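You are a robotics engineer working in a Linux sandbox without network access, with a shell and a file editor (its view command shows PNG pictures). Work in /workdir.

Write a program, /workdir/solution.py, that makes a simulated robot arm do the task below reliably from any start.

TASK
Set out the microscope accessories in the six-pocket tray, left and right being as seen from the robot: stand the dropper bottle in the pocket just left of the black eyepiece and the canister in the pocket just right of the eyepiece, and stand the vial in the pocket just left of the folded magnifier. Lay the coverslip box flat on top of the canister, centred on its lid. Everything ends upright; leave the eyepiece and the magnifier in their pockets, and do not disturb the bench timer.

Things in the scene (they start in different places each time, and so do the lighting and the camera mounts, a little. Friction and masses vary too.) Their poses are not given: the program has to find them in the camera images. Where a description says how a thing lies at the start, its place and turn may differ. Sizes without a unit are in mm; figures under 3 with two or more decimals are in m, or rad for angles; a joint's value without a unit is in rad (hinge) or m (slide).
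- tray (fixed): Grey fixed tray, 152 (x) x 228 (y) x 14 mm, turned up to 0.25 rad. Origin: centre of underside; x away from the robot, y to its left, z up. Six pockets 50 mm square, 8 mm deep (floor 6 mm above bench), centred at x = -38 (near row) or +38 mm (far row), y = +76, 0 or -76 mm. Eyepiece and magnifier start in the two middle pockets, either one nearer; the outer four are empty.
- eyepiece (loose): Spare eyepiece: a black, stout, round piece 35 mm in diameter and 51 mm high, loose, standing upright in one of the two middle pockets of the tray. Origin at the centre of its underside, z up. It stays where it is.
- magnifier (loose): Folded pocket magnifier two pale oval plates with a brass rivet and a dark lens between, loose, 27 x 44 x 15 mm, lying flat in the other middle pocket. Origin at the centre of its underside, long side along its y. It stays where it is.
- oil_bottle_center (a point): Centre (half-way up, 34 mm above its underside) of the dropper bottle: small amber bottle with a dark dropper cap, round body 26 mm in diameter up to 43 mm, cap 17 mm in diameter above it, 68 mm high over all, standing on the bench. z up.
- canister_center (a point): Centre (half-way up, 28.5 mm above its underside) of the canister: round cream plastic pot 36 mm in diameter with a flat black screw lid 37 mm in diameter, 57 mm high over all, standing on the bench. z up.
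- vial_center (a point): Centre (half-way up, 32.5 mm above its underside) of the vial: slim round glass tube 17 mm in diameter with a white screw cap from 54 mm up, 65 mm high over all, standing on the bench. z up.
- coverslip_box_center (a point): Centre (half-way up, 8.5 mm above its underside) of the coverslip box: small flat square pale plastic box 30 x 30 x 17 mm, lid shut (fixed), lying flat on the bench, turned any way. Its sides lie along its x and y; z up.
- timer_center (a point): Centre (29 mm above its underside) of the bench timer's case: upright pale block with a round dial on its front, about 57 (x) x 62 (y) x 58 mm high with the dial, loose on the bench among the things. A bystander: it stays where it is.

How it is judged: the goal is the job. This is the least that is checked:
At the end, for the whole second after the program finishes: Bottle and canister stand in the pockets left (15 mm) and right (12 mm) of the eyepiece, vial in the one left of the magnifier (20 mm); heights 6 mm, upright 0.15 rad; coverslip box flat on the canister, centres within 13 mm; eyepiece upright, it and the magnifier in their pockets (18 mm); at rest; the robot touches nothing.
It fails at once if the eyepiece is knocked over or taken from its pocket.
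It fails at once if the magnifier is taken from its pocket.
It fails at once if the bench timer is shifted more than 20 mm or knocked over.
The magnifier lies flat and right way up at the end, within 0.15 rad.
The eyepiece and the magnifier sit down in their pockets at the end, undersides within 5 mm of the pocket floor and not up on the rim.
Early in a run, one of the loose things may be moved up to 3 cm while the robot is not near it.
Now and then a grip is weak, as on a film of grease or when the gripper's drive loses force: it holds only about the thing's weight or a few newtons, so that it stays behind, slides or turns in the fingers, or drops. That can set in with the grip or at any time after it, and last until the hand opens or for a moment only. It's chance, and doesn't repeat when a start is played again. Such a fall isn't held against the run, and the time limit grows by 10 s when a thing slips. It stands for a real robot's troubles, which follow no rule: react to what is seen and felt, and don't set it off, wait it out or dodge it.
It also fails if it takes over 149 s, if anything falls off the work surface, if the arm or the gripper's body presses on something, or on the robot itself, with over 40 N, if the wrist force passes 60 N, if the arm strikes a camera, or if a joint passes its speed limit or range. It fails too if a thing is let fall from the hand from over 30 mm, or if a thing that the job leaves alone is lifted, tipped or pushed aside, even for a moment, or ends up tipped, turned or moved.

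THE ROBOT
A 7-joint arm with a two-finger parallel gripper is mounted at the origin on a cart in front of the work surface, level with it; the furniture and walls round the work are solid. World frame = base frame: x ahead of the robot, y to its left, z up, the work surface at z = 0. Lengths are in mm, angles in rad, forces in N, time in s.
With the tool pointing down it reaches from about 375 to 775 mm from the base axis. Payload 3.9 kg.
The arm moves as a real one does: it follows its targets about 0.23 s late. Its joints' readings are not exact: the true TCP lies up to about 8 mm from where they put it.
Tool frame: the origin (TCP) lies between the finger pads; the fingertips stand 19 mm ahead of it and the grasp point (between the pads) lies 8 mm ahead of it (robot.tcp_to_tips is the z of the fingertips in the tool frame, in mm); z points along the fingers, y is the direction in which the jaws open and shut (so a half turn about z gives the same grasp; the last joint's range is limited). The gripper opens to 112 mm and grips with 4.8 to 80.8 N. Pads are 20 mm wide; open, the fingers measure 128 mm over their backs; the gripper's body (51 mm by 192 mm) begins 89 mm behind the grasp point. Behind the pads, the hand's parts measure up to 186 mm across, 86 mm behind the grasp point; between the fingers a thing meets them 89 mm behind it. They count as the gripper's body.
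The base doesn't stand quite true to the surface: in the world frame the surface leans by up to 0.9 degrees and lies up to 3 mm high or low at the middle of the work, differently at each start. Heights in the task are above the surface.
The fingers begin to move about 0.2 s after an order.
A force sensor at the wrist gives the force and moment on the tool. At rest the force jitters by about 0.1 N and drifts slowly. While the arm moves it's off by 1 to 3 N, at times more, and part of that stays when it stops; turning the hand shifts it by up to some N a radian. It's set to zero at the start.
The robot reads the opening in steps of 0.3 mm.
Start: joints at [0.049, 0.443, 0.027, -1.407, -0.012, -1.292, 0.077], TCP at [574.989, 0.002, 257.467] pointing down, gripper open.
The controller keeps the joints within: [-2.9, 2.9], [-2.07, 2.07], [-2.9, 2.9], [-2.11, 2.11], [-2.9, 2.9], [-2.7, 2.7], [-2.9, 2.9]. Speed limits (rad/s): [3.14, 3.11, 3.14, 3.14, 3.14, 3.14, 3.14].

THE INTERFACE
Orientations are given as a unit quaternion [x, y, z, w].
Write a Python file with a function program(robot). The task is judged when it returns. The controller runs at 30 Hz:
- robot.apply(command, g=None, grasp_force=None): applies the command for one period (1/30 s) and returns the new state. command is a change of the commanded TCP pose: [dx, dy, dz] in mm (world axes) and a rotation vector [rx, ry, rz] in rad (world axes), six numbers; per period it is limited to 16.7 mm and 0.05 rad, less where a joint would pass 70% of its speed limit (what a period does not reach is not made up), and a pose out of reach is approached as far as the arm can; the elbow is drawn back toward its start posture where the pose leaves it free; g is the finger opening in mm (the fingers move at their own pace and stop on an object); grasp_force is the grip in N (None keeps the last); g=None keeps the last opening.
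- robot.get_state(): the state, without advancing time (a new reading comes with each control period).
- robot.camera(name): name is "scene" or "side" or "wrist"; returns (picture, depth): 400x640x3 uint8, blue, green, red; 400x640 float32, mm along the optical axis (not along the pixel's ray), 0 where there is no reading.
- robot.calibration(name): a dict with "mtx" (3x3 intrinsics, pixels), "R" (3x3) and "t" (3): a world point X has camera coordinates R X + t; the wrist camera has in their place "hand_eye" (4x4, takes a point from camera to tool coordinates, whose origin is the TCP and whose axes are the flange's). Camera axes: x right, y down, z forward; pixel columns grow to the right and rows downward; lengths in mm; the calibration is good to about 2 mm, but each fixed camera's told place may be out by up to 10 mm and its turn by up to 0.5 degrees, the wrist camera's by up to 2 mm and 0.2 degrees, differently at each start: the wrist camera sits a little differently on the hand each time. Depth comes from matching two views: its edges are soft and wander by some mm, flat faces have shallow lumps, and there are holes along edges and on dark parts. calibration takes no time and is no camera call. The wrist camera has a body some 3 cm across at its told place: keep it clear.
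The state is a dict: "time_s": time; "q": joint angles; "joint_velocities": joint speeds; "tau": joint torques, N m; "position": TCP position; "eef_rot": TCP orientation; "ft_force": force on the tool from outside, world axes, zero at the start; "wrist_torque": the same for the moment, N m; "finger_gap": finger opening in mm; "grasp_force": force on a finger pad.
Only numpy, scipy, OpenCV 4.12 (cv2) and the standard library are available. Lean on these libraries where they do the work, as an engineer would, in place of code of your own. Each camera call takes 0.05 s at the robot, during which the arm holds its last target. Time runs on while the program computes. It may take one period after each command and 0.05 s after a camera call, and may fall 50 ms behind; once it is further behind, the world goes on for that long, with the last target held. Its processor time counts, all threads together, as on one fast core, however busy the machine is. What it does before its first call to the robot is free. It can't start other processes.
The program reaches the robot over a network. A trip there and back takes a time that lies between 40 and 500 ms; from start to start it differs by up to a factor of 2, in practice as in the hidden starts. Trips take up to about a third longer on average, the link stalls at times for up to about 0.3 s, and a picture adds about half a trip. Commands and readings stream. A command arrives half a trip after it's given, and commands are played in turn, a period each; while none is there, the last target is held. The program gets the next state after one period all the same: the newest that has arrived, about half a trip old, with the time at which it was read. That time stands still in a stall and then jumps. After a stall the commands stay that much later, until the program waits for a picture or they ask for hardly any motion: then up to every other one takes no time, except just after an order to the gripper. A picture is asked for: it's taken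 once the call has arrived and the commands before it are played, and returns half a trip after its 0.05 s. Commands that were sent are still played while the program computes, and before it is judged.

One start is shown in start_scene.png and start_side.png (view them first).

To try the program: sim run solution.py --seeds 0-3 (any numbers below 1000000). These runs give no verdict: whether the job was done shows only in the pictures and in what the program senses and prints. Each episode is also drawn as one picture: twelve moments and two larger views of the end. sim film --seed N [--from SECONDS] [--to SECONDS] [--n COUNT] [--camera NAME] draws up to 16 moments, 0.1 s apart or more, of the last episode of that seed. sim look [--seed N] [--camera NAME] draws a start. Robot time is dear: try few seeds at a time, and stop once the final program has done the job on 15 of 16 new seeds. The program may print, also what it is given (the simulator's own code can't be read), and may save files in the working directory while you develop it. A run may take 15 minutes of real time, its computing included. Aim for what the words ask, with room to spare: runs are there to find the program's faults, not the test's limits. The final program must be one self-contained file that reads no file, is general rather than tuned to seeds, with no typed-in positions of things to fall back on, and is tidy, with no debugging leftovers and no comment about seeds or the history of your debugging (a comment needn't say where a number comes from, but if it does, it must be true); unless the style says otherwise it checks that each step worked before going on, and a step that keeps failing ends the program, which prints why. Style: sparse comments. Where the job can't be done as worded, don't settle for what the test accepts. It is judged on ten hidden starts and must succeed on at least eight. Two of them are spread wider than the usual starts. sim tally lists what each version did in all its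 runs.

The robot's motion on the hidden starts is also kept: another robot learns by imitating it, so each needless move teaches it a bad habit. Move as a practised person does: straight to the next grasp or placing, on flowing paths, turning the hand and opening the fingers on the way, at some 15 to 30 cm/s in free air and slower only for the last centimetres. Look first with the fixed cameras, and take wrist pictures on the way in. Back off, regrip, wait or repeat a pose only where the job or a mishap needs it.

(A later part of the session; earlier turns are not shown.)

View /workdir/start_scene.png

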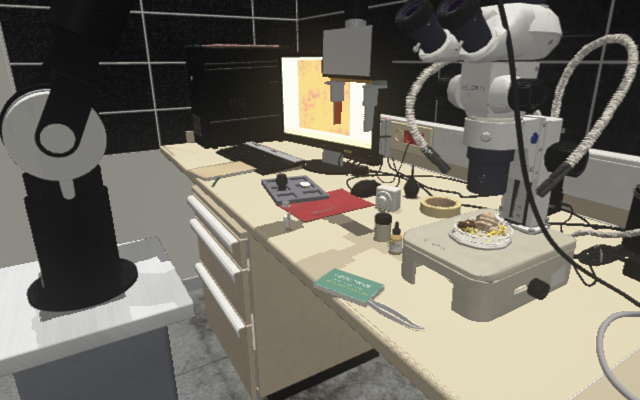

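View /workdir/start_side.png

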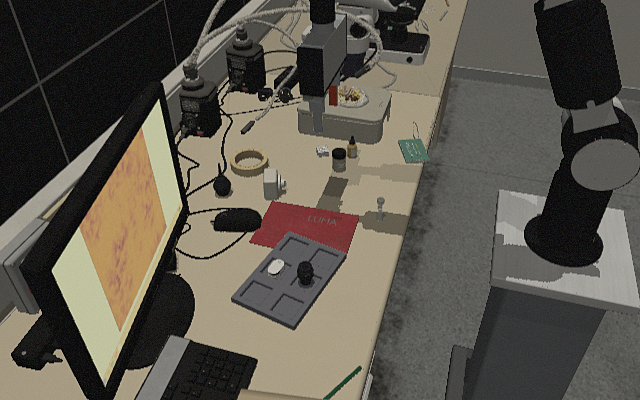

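```bash
cd /workdir; cat > probe.py <<'E'
import numpy as np, pickle, cv2
from scipy.spatial.transform import Rotation as Ro
def program(robot):
    L=[];PI=[];s=robot.get_state();pos=s['position'].copy();rot=Ro.from_quat(s['eef_rot'])
    cal={n:robot.calibration(n) for n in('scene','side','wrist')}
    st=dict(pos=pos,rot=rot)
    def step(p,r=None,g=None,f=None,tag=''):
        r=r or st['rot']
        s=robot.apply(np.r_[p-st['pos'],(r*st['rot'].inv()).as_rotvec()],g,f);st['pos']=np.array(p,float);st['rot']=r
        L.append(dict(s,cmd=st['pos'].copy(),g=g,tag=tag));return s
    def pic(tag,n='wrist'):
        a=robot.get_state();im=robot.camera(n);b=robot.get_state();PI.append(dict(tag=tag,n=n,im=im,a=a,b=b,i=len(L)));L.append(dict(b,cmd=st['pos'].copy(),g=None,tag='pic'));return PI[-1]
    def wait(n,g=None,f=None,tag='wait'):
        for i in range(n): step(st['pos'],g=g,f=f,tag=tag)
    def go(p,T,r=None,g=None,lin=False,tag='go'):
        p0=st['pos'].copy();r0=st['rot'];rv=((r or r0)*r0.inv()).as_rotvec();n=int(T*30)
        for i in range(1,n+1):
            u=i/n;u=u if lin else u**3*(10-15*u+6*u*u)
            step(p0+(np.array(p)-p0)*u,Ro.from_rotvec(rv*u)*r0,g,tag=tag)
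    def cloud(p):
        im,d=p['im'];K=cal['wrist']['mtx'];H=cal['wrist']['hand_eye'];R=Ro.from_quat(p['b']['eef_rot']).as_matrix()
        v,u=np.mgrid[:400,:640]
        return (np.stack([(u-K[0,2])/K[0,0]*d,(v-K[1,2])/K[1,1]*d,d],-1)@H[:3,:3].T+H[:3,3])@R.T+p['b']['position']
    def can(p):
        P=cloud(p);m=((p['im'][1]>200)&(p['im'][0].max(2)<90)&(P[...,2]>45)&(P[...,2]<75)&(P[...,1]<80)&(P[...,0]<740)&(P[...,1]>-240)).astype(np.uint8)
        n,l,ss,_=cv2.connectedComponentsWithStats(m);k=1+ss[1:,4].argmax();return P[l==k].mean(0)
    c=can(pic('start'));print(c)
    for k in range(2):
        go(pos-[0,0,40],.3,lin=True);pic('mv');go(pos-[0,0,80],.3,lin=True);pic('mv');go(pos-[0,0,120],.3,lin=True);pic('mv');wait(20);pic('rest')
        go(pos-[0,0,60],.4,lin=True);pic('mv');go(pos,.4,lin=True);pic('mv');wait(20);pic('rest')
    go([c[0],c[1],130],1.2,g=64);pic('arr');wait(20);c=can(pic('hover'));print(c);pic('hover','scene');pic('hover','side')
    go(c+[0,0,-10],1.);wait(15);pic('low');wait(35,g=0,f=15,tag='close');pic('closed')
    p=st['pos'].copy()
    go(p+[0,0,100],1.);wait(15);pic('held');pic('held','scene')
    go(p+[0,0,4],1.);wait(10);go(p-[0,0,3],1.,lin=True,tag='press');wait(20,tag='press');go(p,.3);wait(25,g=64,tag='open')
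    go(p+[0,0,100],.8);go([550,270,150],1.6,Ro.from_euler('z',.8)*rot);pic('tray');wait(20);pic('tray')
    go([500,0,200],1.8,Ro.from_euler('z',-1.)*Ro.from_euler('y',.5)*rot,g=30);wait(15);pic('tilt');pic('tilt','scene');pic('tilt','side')
    pickle.dump((L,PI,cal),open('/workdir/probe.pkl','wb'))
E
sim run probe.py --seeds 1; cat > a.py <<'E'
import pickle,numpy as np,cv2
from scipy.spatial.transform import Rotation as Ro
np.set_printoptions(precision=2,suppress=True,linewidth=200)
L,PI,cal=pickle.load(open('probe.pkl','rb'))
def cloud(p,world=True):
        im,d=p['im'];K=cal['wrist']['mtx'];H=cal['wrist']['hand_eye'];R=Ro.from_quat(p['b']['eef_rot']).as_matrix()
        v,u=np.mgrid[:400,:640]
        T=(np.stack([(u-K[0,2])/K[0,0]*d,(v-K[1,2])/K[1,1]*d,d],-1)@H[:3,:3].T+H[:3,3])
        return T@R.T+p['b']['position'] if world else T
if __name__=='__main__':
  for p in PI:
    if p['n']!='wrist':continue
    P=cloud(p);m=(p['im'][1]>0)&(abs(P[...,0]-600)<80)&(abs(P[...,1]+50)<100)&(P[...,2]<12)
    i=p['i'];print(p['tag'],p['a']['time_s'],p['b']['time_s'],p['b']['position'],L[i]['cmd'],'z',np.median(P[m][:,2]).round(2), 'qd',p['b']['joint_velocities'][[1,3]],'next',L[min(i+1,len(L)-1)]['time_s'],L[min(i+1,len(L)-1)]['position'][2].round(1))
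  for i,l in enumerate(L):
    if i<45 or l['tag'] in('close','press','open'): print(i,l['tag'],round(l['time_s'],3),l['cmd'],l['position'],l['ft_force'],round(l['finger_gap'],1),round(l['grasp_force'],1))
  ims=[p['im'][0] for p in PI if p['tag'] not in('mv','rest')];ims+=[PI[2]['im'][0]]*(-len(ims)%3)
  cv2.imwrite('pics/p.png',np.vstack([np.hstack(ims[i:i+3]) for i in range(0,len(ims),3)]))
E
python3 a.py
```

View /workdir/pics/p.png

```text
seed 1: ran (28.7 s, 0.24 s of it while the program computed)
  peaks (forces smoothed over 0.04 s; joint_speed as a share of its limit): {'wrist_N': 35.28, 'joint_speed': 0.22}
  printed:
    [ 547.4652359  -172.35368554   58.42050942]
    [ 546.9919202  -179.39598682   60.50792457]
seed 1 drawn, picture: /workdir/pics/film_9_1.png
1 run
start 0.0 0.1417 [574.66   0.06 256.83] [574.66   0.06 256.83] z 4.55 qd [-0.  0.] next 0.25 256.8
mv 0.5083 0.7167 [575.47  -0.75 233.31] [574.66   0.06 216.83] z -7.99 qd [ 0.1  -0.18] next 0.75 229.6
mv 1.0167 1.2083 [575.22  -0.05 193.62] [574.66   0.06 176.83] z -6.61 qd [ 0.11 -0.16] next 1.2417 189.8
mv 1.4667 1.725 [575.06   0.03 151.67] [574.66   0.06 136.83] z -5.72 qd [ 0.12 -0.12] next 1.7667 147.6
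rest 2.4 2.6 [575.     0.   137.51] [574.66   0.06 136.83] z 4.36 qd [0. 0.] next 2.6333 137.5
mv 2.9917 3.2 [574.55  -0.26 178.57] [574.66   0.06 196.83] z nan qd [-0.14  0.16] next 3.2333 182.8
mv 3.5833 3.7917 [575.16   1.89 239.54] [574.66   0.06 256.83] z nan qd [-0.1   0.21] next 3.825 243.7
rest 4.45 4.6583 [574.96   0.02 257.4 ] [574.66   0.06 256.83] z 4.63 qd [0. 0.] next 4.7 257.4
mv 4.9583 5.1583 [576.29   0.33 237.92] [574.66   0.06 216.83] z -7.02 qd [ 0.11 -0.2 ] next 5.2 232.5
mv 5.4667 5.6667 [575.26  -1.08 191.87] [574.66   0.06 176.83] z -8.75 qd [ 0.11 -0.15] next 5.7 188.3
mv 5.9583 6.15 [575.22   0.01 153.66] [574.66   0.06 136.83] z -6.71 qd [ 0.13 -0.13] next 6.175 150.7
rest 6.8083 7.0167 [575.01   0.   137.52] [574.66   0.06 136.83] z 4.36 qd [ 0. -0.] next 7.0417 137.5
mv 7.4083 7.6 [574.44  -0.23 176.19] [574.66   0.06 196.83] z nan qd [-0.15  0.18] next 7.6333 180.8
mv 8.0 8.2 [575.15   1.77 239.78] [574.66   0.06 256.83] z nan qd [-0.1   0.21] next 8.2333 244.0
rest 8.8583 9.0667 [574.96   0.01 257.41] [574.66   0.06 256.83] z 4.6 qd [-0.  0.] next 9.0917 257.4
arr 10.2667 10.4583 [ 549.32 -167.18  137.09] [ 547.47 -172.35  130.  ] z -0.46 qd [ 0.07 -0.03] next 10.5 135.3
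hover 11.125 11.3333 [ 547.03 -173.72  130.7 ] [ 547.47 -172.35  130.  ] z 5.6 qd [-0. -0.] next 11.6083 130.4
low 13.2917 13.4833 [ 547.77 -175.77   50.02] [ 546.99 -179.4    50.51] z 5.43 qd [0. 0.] next 13.5083 50.0
closed 14.6583 14.8583 [ 547.82 -175.64   49.83] [ 546.99 -179.4    50.51] z 5.47 qd [-0. -0.] next 14.8917 49.8
held 16.35 16.5583 [ 544.55 -175.25  141.07] [ 546.99 -179.4   150.51] z 5.79 qd [ 0. -0.] next 16.7333 141.1
tray 23.275 23.4667 [550.   257.49 151.52] [550. 270. 150.] z 1.22 qd [0.07 0.11] next 23.5 151.3
tray 24.1333 24.3333 [550.36 265.33 150.65] [550. 270. 150.] z 1.53 qd [0.01 0.01] next 24.3667 150.6
tilt 26.6333 26.8 [500.05  -3.85 199.77] [500.   0. 200.] z 5.9 qd [-0.04 -0.03] next 27.0833 200.8
0 pic 0.142 [574.66   0.06 256.83] [574.66   0.06 256.83] [ 0.02 -0.03 -0.02] 112.2 0.0
1 go 0.25 [574.66   0.06 252.39] [574.66   0.06 256.83] [-0.03  0.01 -0.17] 112.2 0.0
2 go 0.275 [574.66   0.06 247.94] [574.66   0.06 256.83] [-0.07 -0.07 -0.16] 112.2 0.0
3 go 0.317 [574.66   0.06 243.5 ] [574.67   0.06 256.83] [-0.01  0.    0.04] 112.2 0.0
4 go 0.35 [574.66   0.06 239.05] [574.66   0.06 256.83] [-0.04  0.09  0.13] 112.2 0.0
5 go 0.383 [574.66   0.06 234.61] [574.66   0.06 256.83] [ 0.04  0.07 -0.08] 112.2 0.0
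6 go 0.417 [574.66   0.06 230.17] [574.66   0.06 256.83] [ 0.16  0.17 -0.1 ] 112.2 0.0
7 go 0.442 [574.66   0.06 225.72] [574.75   0.06 256.81] [-0.47 -0.2   0.36] 112.2 0.0
8 go 0.483 [574.66   0.06 221.28] [575.4    0.13 256.11] [0.36 0.29 0.83] 112.2 0.0
9 go 0.508 [574.66   0.06 216.83] [575.74   0.17 255.19] [0.04 0.45 1.53] 112.2 0.0
10 pic 0.717 [574.66   0.06 216.83] [575.47  -0.75 233.31] [ 0.25 -0.37 -1.03] 112.2 0.0
11 go 0.75 [574.66   0.06 212.39] [575.2   -1.06 229.57] [ 0.14  0.4  -1.5 ] 112.2 0.0
12 go 0.783 [574.66   0.06 207.94] [574.97  -1.25 226.46] [ 0.01  0.04 -1.04] 112.2 0.0
13 go 0.817 [574.66   0.06 203.5 ] [574.84  -1.3  224.02] [-0.18  0.21 -0.85] 112.2 0.0
14 go 0.85 [574.66   0.06 199.05] [574.82  -1.26 222.22] [-0.19 -0.1  -0.48] 112.2 0.0
15 go 0.883 [574.66   0.06 194.61] [574.88  -1.17 220.91] [-0.21  0.12 -0.21] 112.2 0.0
16 go 0.917 [574.66   0.06 190.17] [575.04  -1.06 219.77] [-0.17  0.15  0.18] 112.2 0.0
17 go 0.942 [574.66   0.06 185.72] [575.21  -0.95 218.82] [-0.08  0.18  0.52] 112.2 0.0
18 go 0.983 [574.66   0.06 181.28] [575.43  -0.61 216.7 ] [0.18 0.11 0.73] 112.2 0.0
19 go 1.017 [574.66   0.06 176.83] [575.53  -0.42 214.42] [ 0.09 -0.15  0.98] 112.2 0.0
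20 pic 1.208 [574.66   0.06 176.83] [575.22  -0.05 193.62] [ 0.21  0.2  -0.8 ] 112.2 0.0
21 go 1.242 [574.66   0.06 172.39] [575.    -0.03 189.82] [-0.1   0.06 -0.59] 112.2 0.0
22 go 1.275 [574.66   0.06 167.94] [574.77  -0.01 186.58] [ 0.11  0.4  -0.31] 112.2 0.0
23 go 1.308 [574.66   0.06 163.5 ] [574.62   0.   184.02] [-0.19  0.28  0.02] 112.2 0.0
24 go 1.342 [574.66   0.06 159.05] [574.58   0.01 182.11] [ 0.22  0.01 -0.14] 112.2 0.0
25 go 1.375 [574.66   0.06 154.61] [574.64   0.01 180.73] [0.07 0.31 0.12] 112.2 0.0
26 go 1.408 [574.66   0.06 150.17] [574.83   0.01 179.55] [0.2  0.12 0.33] 112.2 0.0
27 go 1.442 [574.66   0.06 145.72] [575.11   0.01 178.18] [0.61 0.29 0.23] 112.2 0.0
28 go 1.467 [574.66   0.06 141.28] [575.28   0.01 176.91] [0.25 0.41 0.3 ] 112.2 0.0
29 go 1.467 [574.66   0.06 136.83] [575.28   0.01 176.91] [0.25 0.41 0.3 ] 112.2 0.0
30 pic 1.725 [574.66   0.06 136.83] [575.06   0.03 151.67] [-0.41 -0.06 -0.26] 112.2 0.0
31 wait 1.767 [574.66   0.06 136.83] [574.87   0.03 147.57] [-0.36  0.29 -0.39] 112.2 0.0
32 wait 1.8 [574.66   0.06 136.83] [574.7    0.02 144.87] [-0.39  0.4  -0.06] 112.2 0.0
33 wait 1.833 [574.66   0.06 136.83] [574.6    0.02 142.77] [-0.09  0.16 -0.07] 112.2 0.0
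34 wait 1.867 [574.66   0.06 136.83] [574.58   0.01 141.22] [-0.26  0.25  0.33] 112.2 0.0
35 wait 1.892 [574.66   0.06 136.83] [574.61   0.01 140.37] [-0.04  0.05 -0.03] 112.2 0.0
36 wait 1.933 [574.66   0.06 136.83] [574.72   0.   139.4 ] [ 0.34  0.09 -0.32] 112.2 0.0
37 wait 1.967 [574.66   0.06 136.83] [574.83   0.   138.91] [-0.01  0.29  0.04] 112.2 0.0
38 wait 2.0 [574.66   0.06 136.83] [574.92  -0.   138.6 ] [ 0.1   0.07 -0.01] 112.2 0.0
39 wait 2.025 [574.66   0.06 136.83] [574.97  -0.   138.44] [0.02 0.07 0.07] 112.2 0.0
40 wait 2.067 [574.66   0.06 136.83] [575.04   0.   138.25] [-0.09  0.17  0.09] 112.2 0.0
41 wait 2.1 [574.66   0.06 136.83] [575.08  -0.   138.15] [0.1  0.12 0.33] 112.2 0.0
42 wait 2.117 [574.66   0.06 136.83] [575.09  -0.   138.11] [0.03 0.09 0.04] 112.2 0.0
43 wait 2.167 [574.66   0.06 136.83] [575.11   0.   138.  ] [0.11 0.15 0.05] 112.2 0.0
44 wait 2.2 [574.66   0.06 136.83] [575.11   0.   137.94] [0.09 0.05 0.04] 112.2 0.0
303 close 13.508 [ 546.99 -179.4    50.51] [ 547.78 -175.76   50.01] [-0.25 12.42  3.28] 64.0 0.0
304 close 13.55 [ 546.99 -179.4    50.51] [ 547.78 -175.75   50.  ] [-0.09 12.31  3.04] 64.0 0.0
305 close 13.592 [ 546.99 -179.4    50.51] [ 547.78 -175.74   49.99] [ 0.01 12.22  3.21] 64.0 0.0
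306 close 13.625 [ 546.99 -179.4    50.51] [ 547.79 -175.74   49.98] [ 0.08 12.35  3.12] 64.0 0.0
307 close 13.642 [ 546.99 -179.4    50.51] [ 547.79 -175.74   49.98] [-0.11 12.32  3.04] 64.0 0.0
308 close 13.692 [ 546.99 -179.4    50.51] [ 547.79 -175.74   49.97] [-0.09 12.35  3.18] 64.0 0.0
309 close 13.717 [ 546.99 -179.4    50.51] [ 547.79 -175.73   49.97] [-0.34 12.19  3.08] 64.0 0.0
310 close 13.758 [ 546.99 -179.4    50.51] [ 547.79 -175.73   49.97] [-0.22 12.29  3.29] 64.0 0.0
311 close 13.783 [ 546.99 -179.4    50.51] [ 547.79 -175.72   49.96] [-0.14 12.24  3.04] 64.0 0.0
312 close 13.825 [ 546.99 -179.4    50.51] [ 547.79 -175.72   49.94] [ 0.01 12.15  2.57] 62.1 0.0
313 close 13.858 [ 546.99 -179.4    50.51] [ 547.79 -175.71   49.93] [ 0.07 12.19  2.61] 58.8 0.0
314 close 13.892 [ 546.99 -179.4    50.51] [ 547.79 -175.7    49.93] [ 0.16 12.01  2.56] 55.3 0.0
315 close 13.925 [ 546.99 -179.4    50.51] [ 547.8  -175.69   49.91] [ 0.08 12.11  2.51] 51.5 0.0
316 close 13.95 [ 546.99 -179.4    50.51] [ 547.8  -175.7    49.91] [-0.08 12.13  2.65] 48.5 0.6
317 close 13.992 [ 546.99 -179.4    50.51] [ 547.8  -175.68   49.9 ] [ 0.31 11.98  2.6 ] 43.4 0.1
318 close 14.017 [ 546.99 -179.4    50.51] [ 547.8  -175.67   49.89] [ 0.09 11.97  2.64] 40.1 0.1
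319 close 14.058 [ 546.99 -179.4    50.51] [ 547.8  -175.66   49.87] [ 0.29 11.75  2.28] 36.6 15.0
320 close 14.083 [ 546.99 -179.4    50.51] [ 547.79 -175.65   49.87] [ 0.28 11.74  2.46] 36.6 15.0
321 close 14.125 [ 546.99 -179.4    50.51] [ 547.8  -175.64   49.86] [ 0.19 11.87  2.9 ] 36.6 15.0
322 close 14.15 [ 546.99 -179.4    50.51] [ 547.8  -175.64   49.86] [ 0.06 11.86  3.04] 36.6 15.0
323 close 14.192 [ 546.99 -179.4    50.51] [ 547.8  -175.64   49.86] [-0.19 11.94  3.55] 36.6 15.0
324 close 14.217 [ 546.99 -179.4    50.51] [ 547.8  -175.64   49.86] [-0.19 11.95  3.45] 36.6 15.0
325 close 14.258 [ 546.99 -179.4    50.51] [ 547.81 -175.63   49.86] [-0.39 11.92  3.95] 36.6 15.0
326 close 14.292 [ 546.99 -179.4    50.51] [ 547.81 -175.63   49.86] [-0.37 12.35  4.3 ] 36.6 15.0
327 close 14.308 [ 546.99 -179.4    50.51] [ 547.81 -175.63   49.86] [-0.42 12.24  4.42] 36.6 15.0
328 close 14.35 [ 546.99 -179.4    50.51] [ 547.81 -175.63   49.85] [-0.63 12.18  4.69] 36.6 15.0
329 close 14.392 [ 546.99 -179.4    50.51] [ 547.82 -175.63   49.85] [-0.74 12.34  4.94] 36.6 15.0
330 close 14.417 [ 546.99 -179.4    50.51] [ 547.81 -175.62   49.85] [-1.04 12.59  4.86] 36.6 15.0
331 close 14.458 [ 546.99 -179.4    50.51] [ 547.81 -175.64   49.85] [-1.77 12.86  5.1 ] 36.6 15.0
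332 close 14.483 [ 546.99 -179.4    50.51] [ 547.81 -175.63   49.84] [-1.97 13.06  5.48] 36.6 15.0
333 close 14.525 [ 546.99 -179.4    50.51] [ 547.81 -175.63   49.84] [-2.17 13.16  5.76] 36.6 15.0
334 close 14.558 [ 546.99 -179.4    50.51] [ 547.81 -175.63   49.84] [-2.23 13.29  6.05] 36.6 15.0
335 close 14.592 [ 546.99 -179.4    50.51] [ 547.81 -175.64   49.84] [-2.35 13.35  6.27] 36.6 15.0
336 close 14.625 [ 546.99 -179.4    50.51] [ 547.81 -175.64   49.84] [-2.57 13.4   6.36] 36.6 15.0
337 close 14.658 [ 546.99 -179.4    50.51] [ 547.82 -175.63   49.84] [-2.77 13.54  6.57] 36.6 15.0
426 press 18.1 [ 546.99 -179.4    54.27] [ 547.48 -175.47   54.79] [-0.13 16.46  3.6 ] 36.6 15.0
427 press 18.142 [ 546.99 -179.4    54.04] [ 547.52 -175.48   54.48] [-0.31 16.37  3.53] 36.6 15.0
428 press 18.175 [ 546.99 -179.4    53.81] [ 547.55 -175.49   54.31] [-0.28 16.38  3.58] 36.6 15.0
429 press 18.208 [ 546.99 -179.4    53.57] [ 547.57 -175.49   54.18] [-0.39 16.59  3.61] 36.6 15.0
430 press 18.233 [ 546.99 -179.4    53.34] [ 547.58 -175.49   54.11] [-0.42 16.51  3.84] 36.6 15.0
431 press 18.275 [ 546.99 -179.4    53.11] [ 547.6  -175.49   54.02] [-0.24 16.48  3.74] 36.6 15.0
432 press 18.3 [ 546.99 -179.4    52.87] [ 547.61 -175.5    53.96] [-0.34 16.61  3.73] 36.6 15.0
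433 press 18.342 [ 546.99 -179.4    52.64] [ 547.63 -175.5    53.84] [-0.22 16.72  3.89] 36.6 15.0
434 press 18.375 [ 546.99 -179.4    52.41] [ 547.65 -175.51   53.71] [-0.3  16.52  4.01] 36.6 15.0
435 press 18.4 [ 546.99 -179.4    52.17] [ 547.66 -175.51   53.61] [-0.1  16.57  3.72] 36.6 15.0
436 press 18.442 [ 546.99 -179.4    51.94] [ 547.68 -175.51   53.4 ] [-0.3  16.83  4.07] 36.6 15.0
437 press 18.467 [ 546.99 -179.4    51.71] [ 547.69 -175.52   53.26] [-0.32 16.68  4.1 ] 36.6 15.0
438 press 18.5 [ 546.99 -179.4    51.47] [ 547.7  -175.52   53.07] [-0.37 16.77  3.99] 36.6 15.0
439 press 18.525 [ 546.99 -179.4    51.24] [ 547.71 -175.52   52.91] [-0.35 16.91  4.13] 36.6 15.0
440 press 18.575 [ 546.99 -179.4    51.01] [ 547.72 -175.52   52.59] [-0.27 16.91  3.83] 36.6 15.0
441 press 18.608 [ 546.99 -179.4    50.77] [ 547.72 -175.52   52.37] [-0.12 16.98  3.75] 36.6 15.0
442 press 18.642 [ 546.99 -179.4    50.54] [ 547.72 -175.52   52.14] [-0.04 16.83  3.97] 36.6 15.0
443 press 18.675 [ 546.99 -179.4    50.31] [ 547.72 -175.52   51.92] [-0.12 16.77  3.84] 36.6 15.0
444 press 18.708 [ 546.99 -179.4    50.07] [ 547.72 -175.52   51.69] [-0.12 16.71  3.84] 36.6 15.0
445 press 18.733 [ 546.99 -179.4    49.84] [ 547.72 -175.52   51.51] [-0.09 16.68  3.89] 36.6 15.0
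446 press 18.775 [ 546.99 -179.4    49.61] [ 547.72 -175.52   51.23] [-0.24 16.96  3.83] 36.6 15.0
447 press 18.808 [ 546.99 -179.4    49.37] [ 547.72 -175.52   51.  ] [-0.05 16.98  3.83] 36.6 15.0
448 press 18.833 [ 546.99 -179.4    49.14] [ 547.72 -175.52   50.82] [-0.35 17.1   3.89] 36.6 15.0
449 press 18.875 [ 546.99 -179.4    48.91] [ 547.72 -175.52   50.53] [-0.22 16.96  3.94] 36.6 15.0
450 press 18.908 [ 546.99 -179.4    48.67] [ 547.72 -175.52   50.3 ] [-0.05 16.86  3.87] 36.6 15.0
451 press 18.942 [ 546.99 -179.4    48.44] [ 547.72 -175.52   50.07] [-0.13 16.86  3.9 ] 36.6 15.0
452 press 18.967 [ 546.99 -179.4    48.21] [ 547.72 -175.52   49.89] [-0.11 16.78  5.46] 36.6 15.0
453 press 19.008 [ 546.99 -179.4    47.97] [ 547.71 -175.49   49.77] [-0.79 17.3  10.51] 36.6 15.0
454 press 19.042 [ 546.99 -179.4    47.74] [ 547.71 -175.49   49.75] [-0.61 17.38 11.52] 36.6 15.0
455 press 19.075 [ 546.99 -179.4    47.51] [ 547.72 -175.49   49.74] [-1.25 17.84 13.3 ] 36.6 15.0
456 press 19.108 [ 546.99 -179.4    47.51] [ 547.73 -175.5    49.73] [-2.1  18.24 14.95] 36.6 15.0
457 press 19.133 [ 546.99 -179.4    47.51] [ 547.73 -175.5    49.72] [-2.06 18.59 16.34] 36.6 15.0
458 press 19.175 [ 546.99 -179.4    47.51] [ 547.73 -175.5    49.7 ] [-2.48 18.92 18.7 ] 36.6 15.0
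459 press 19.208 [ 546.99 -179.4    47.51] [ 547.75 -175.51   49.69] [-3.78 19.69 21.02] 36.6 15.0
460 press 19.242 [ 546.99 -179.4    47.51] [ 547.75 -175.51   49.67] [-4.03 20.07 22.65] 36.6 15.0
461 press 19.275 [ 546.99 -179.4    47.51] [ 547.75 -175.51   49.66] [-4.49 20.17 24.14] 36.6 15.0
462 press 19.308 [ 546.99 -179.4    47.51] [ 547.76 -175.52   49.65] [-4.68 20.3  25.3 ] 36.6 15.0
463 press 19.333 [ 546.99 -179.4    47.51] [ 547.76 -175.52   49.64] [-5.09 20.49 25.9 ] 36.6 15.0
464 press 19.367 [ 546.99 -179.4    47.51] [ 547.77 -175.52   49.64] [-5.27 20.51 26.39] 36.6 15.0
465 press 19.408 [ 546.99 -179.4    47.51] [ 547.77 -175.52   49.63] [-5.38 20.84 26.94] 36.6 15.0
466 press 19.442 [ 546.99 -179.4    47.51] [ 547.77 -175.52   49.63] [-5.51 20.94 27.09] 36.6 15.0
467 press 19.467 [ 546.99 -179.4    47.51] [ 547.77 -175.52   49.63] [-5.66 20.78 27.42] 36.6 15.0
468 press 19.5 [ 546.99 -179.4    47.51] [ 547.78 -175.53   49.63] [-5.79 20.97 27.66] 36.6 15.0
469 press 19.542 [ 546.99 -179.4    47.51] [ 547.78 -175.53   49.63] [-5.81 20.77 27.77] 36.6 15.0
470 press 19.575 [ 546.99 -179.4    47.51] [ 547.78 -175.52   49.62] [-5.72 21.01 27.79] 36.6 15.0
471 press 19.6 [ 546.99 -179.4    47.51] [ 547.78 -175.52   49.62] [-5.52 20.83 26.96] 36.6 15.0
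472 press 19.642 [ 546.99 -179.4    47.51] [ 547.79 -175.52   49.6 ] [-5.73 20.92 27.62] 36.6 15.0
473 press 19.675 [ 546.99 -179.4    47.51] [ 547.79 -175.51   49.59] [-5.73 21.2  27.95] 36.6 15.0
474 press 19.7 [ 546.99 -179.4    47.51] [ 547.79 -175.51   49.59] [-5.5  21.04 27.79] 36.6 15.0
475 press 19.742 [ 546.99 -179.4    47.51] [ 547.79 -175.51   49.59] [-5.62 21.01 27.79] 36.6 15.0
485 open 20.075 [ 546.99 -179.4    50.51] [ 547.79 -175.51   49.59] [-5.58 21.02 27.69] 36.6 15.0
486 open 20.1 [ 546.99 -179.4    50.51] [ 547.79 -175.51   49.59] [-5.54 21.1  27.55] 36.6 15.0
487 open 20.133 [ 546.99 -179.4    50.51] [ 547.79 -175.52   49.59] [-5.59 21.01 27.77] 36.6 15.0
488 open 20.175 [ 546.99 -179.4    50.51] [ 547.79 -175.51   49.59] [-5.68 21.19 27.75] 36.6 15.0
489 open 20.208 [ 546.99 -179.4    50.51] [ 547.79 -175.51   49.58] [-5.54 21.07 27.68] 36.6 15.0
490 open 20.242 [ 546.99 -179.4    50.51] [ 547.79 -175.51   49.59] [-5.58 21.02 27.63] 36.6 15.0
491 open 20.267 [ 546.99 -179.4    50.51] [ 547.79 -175.51   49.59] [-5.56 21.21 27.65] 36.6 15.0
492 open 20.308 [ 546.99 -179.4    50.51] [ 547.79 -175.51   49.59] [-5.56 21.13 27.69] 36.6 15.0
493 open 20.333 [ 546.99 -179.4    50.51] [ 547.79 -175.51   49.59] [-5.57 21.16 27.67] 36.6 15.0
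494 open 20.358 [ 546.99 -179.4    50.51] [ 547.86 -175.53   49.44] [ 0.58 17.26  6.53] 37.1 0.9
495 open 20.408 [ 546.99 -179.4    50.51] [ 547.56 -175.49   49.14] [-1.96 16.88  2.63] 40.9 0.0
496 open 20.442 [ 546.99 -179.4    50.51] [ 547.42 -175.48   49.06] [-1.71 16.05  1.26] 44.2 0.0
497 open 20.467 [ 546.99 -179.4    50.51] [ 547.37 -175.47   49.04] [-1.9  15.58  0.88] 47.2 0.0
498 open 20.508 [ 546.99 -179.4    50.51] [ 547.33 -175.46   49.01] [-1.85 15.62  0.78] 52.0 0.0
499 open 20.542 [ 546.99 -179.4    50.51] [ 547.31 -175.46   49.01] [-2.01 15.61  0.81] 56.1 0.0
500 open 20.567 [ 546.99 -179.4    50.51] [ 547.31 -175.46   49.  ] [-2.02 15.5   0.71] 59.1 0.0
501 open 20.6 [ 546.99 -179.4    50.51] [ 547.3  -175.46   49.  ] [-2.15 15.74  0.69] 61.5 0.0
502 open 20.633 [ 546.99 -179.4    50.51] [ 547.3  -175.45   49.  ] [-2.   15.59  0.71] 62.9 0.0
503 open 20.667 [ 546.99 -179.4    50.51] [ 547.3  -175.45   49.  ] [-2.01 15.65  0.54] 63.4 0.0
504 open 20.708 [ 546.99 -179.4    50.51] [ 547.3  -175.45   49.  ] [-1.96 15.61  0.56] 63.7 0.0
505 open 20.733 [ 546.99 -179.4    50.51] [ 547.3  -175.45   49.  ] [-2.05 15.55  0.78] 64.0 0.0
506 open 20.767 [ 546.99 -179.4    50.51] [ 547.3  -175.45   49.  ] [-1.98 15.57  0.79] 64.0 0.0
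507 open 20.808 [ 546.99 -179.4    50.51] [ 547.3  -175.45   49.  ] [-2.05 15.51  0.74] 64.0 0.0
508 open 20.842 [ 546.99 -179.4    50.51] [ 547.3  -175.46   49.  ] [-2.09 15.58  0.75] 64.0 0.0
509 open 20.875 [ 546.99 -179.4    50.51] [ 547.3  -175.45   49.  ] [-2.09 15.56  0.61] 64.0 0.0
numpy/_core/fromnumeric.py:3860: RuntimeWarning: Mean of empty slice.
  return _methods._mean(a, axis=axis, dtype=dtype,
numpy/_core/_methods.py:144: RuntimeWarning: invalid value encountered in scalar divide
  ret = ret.dtype.type(ret / rcount)
```

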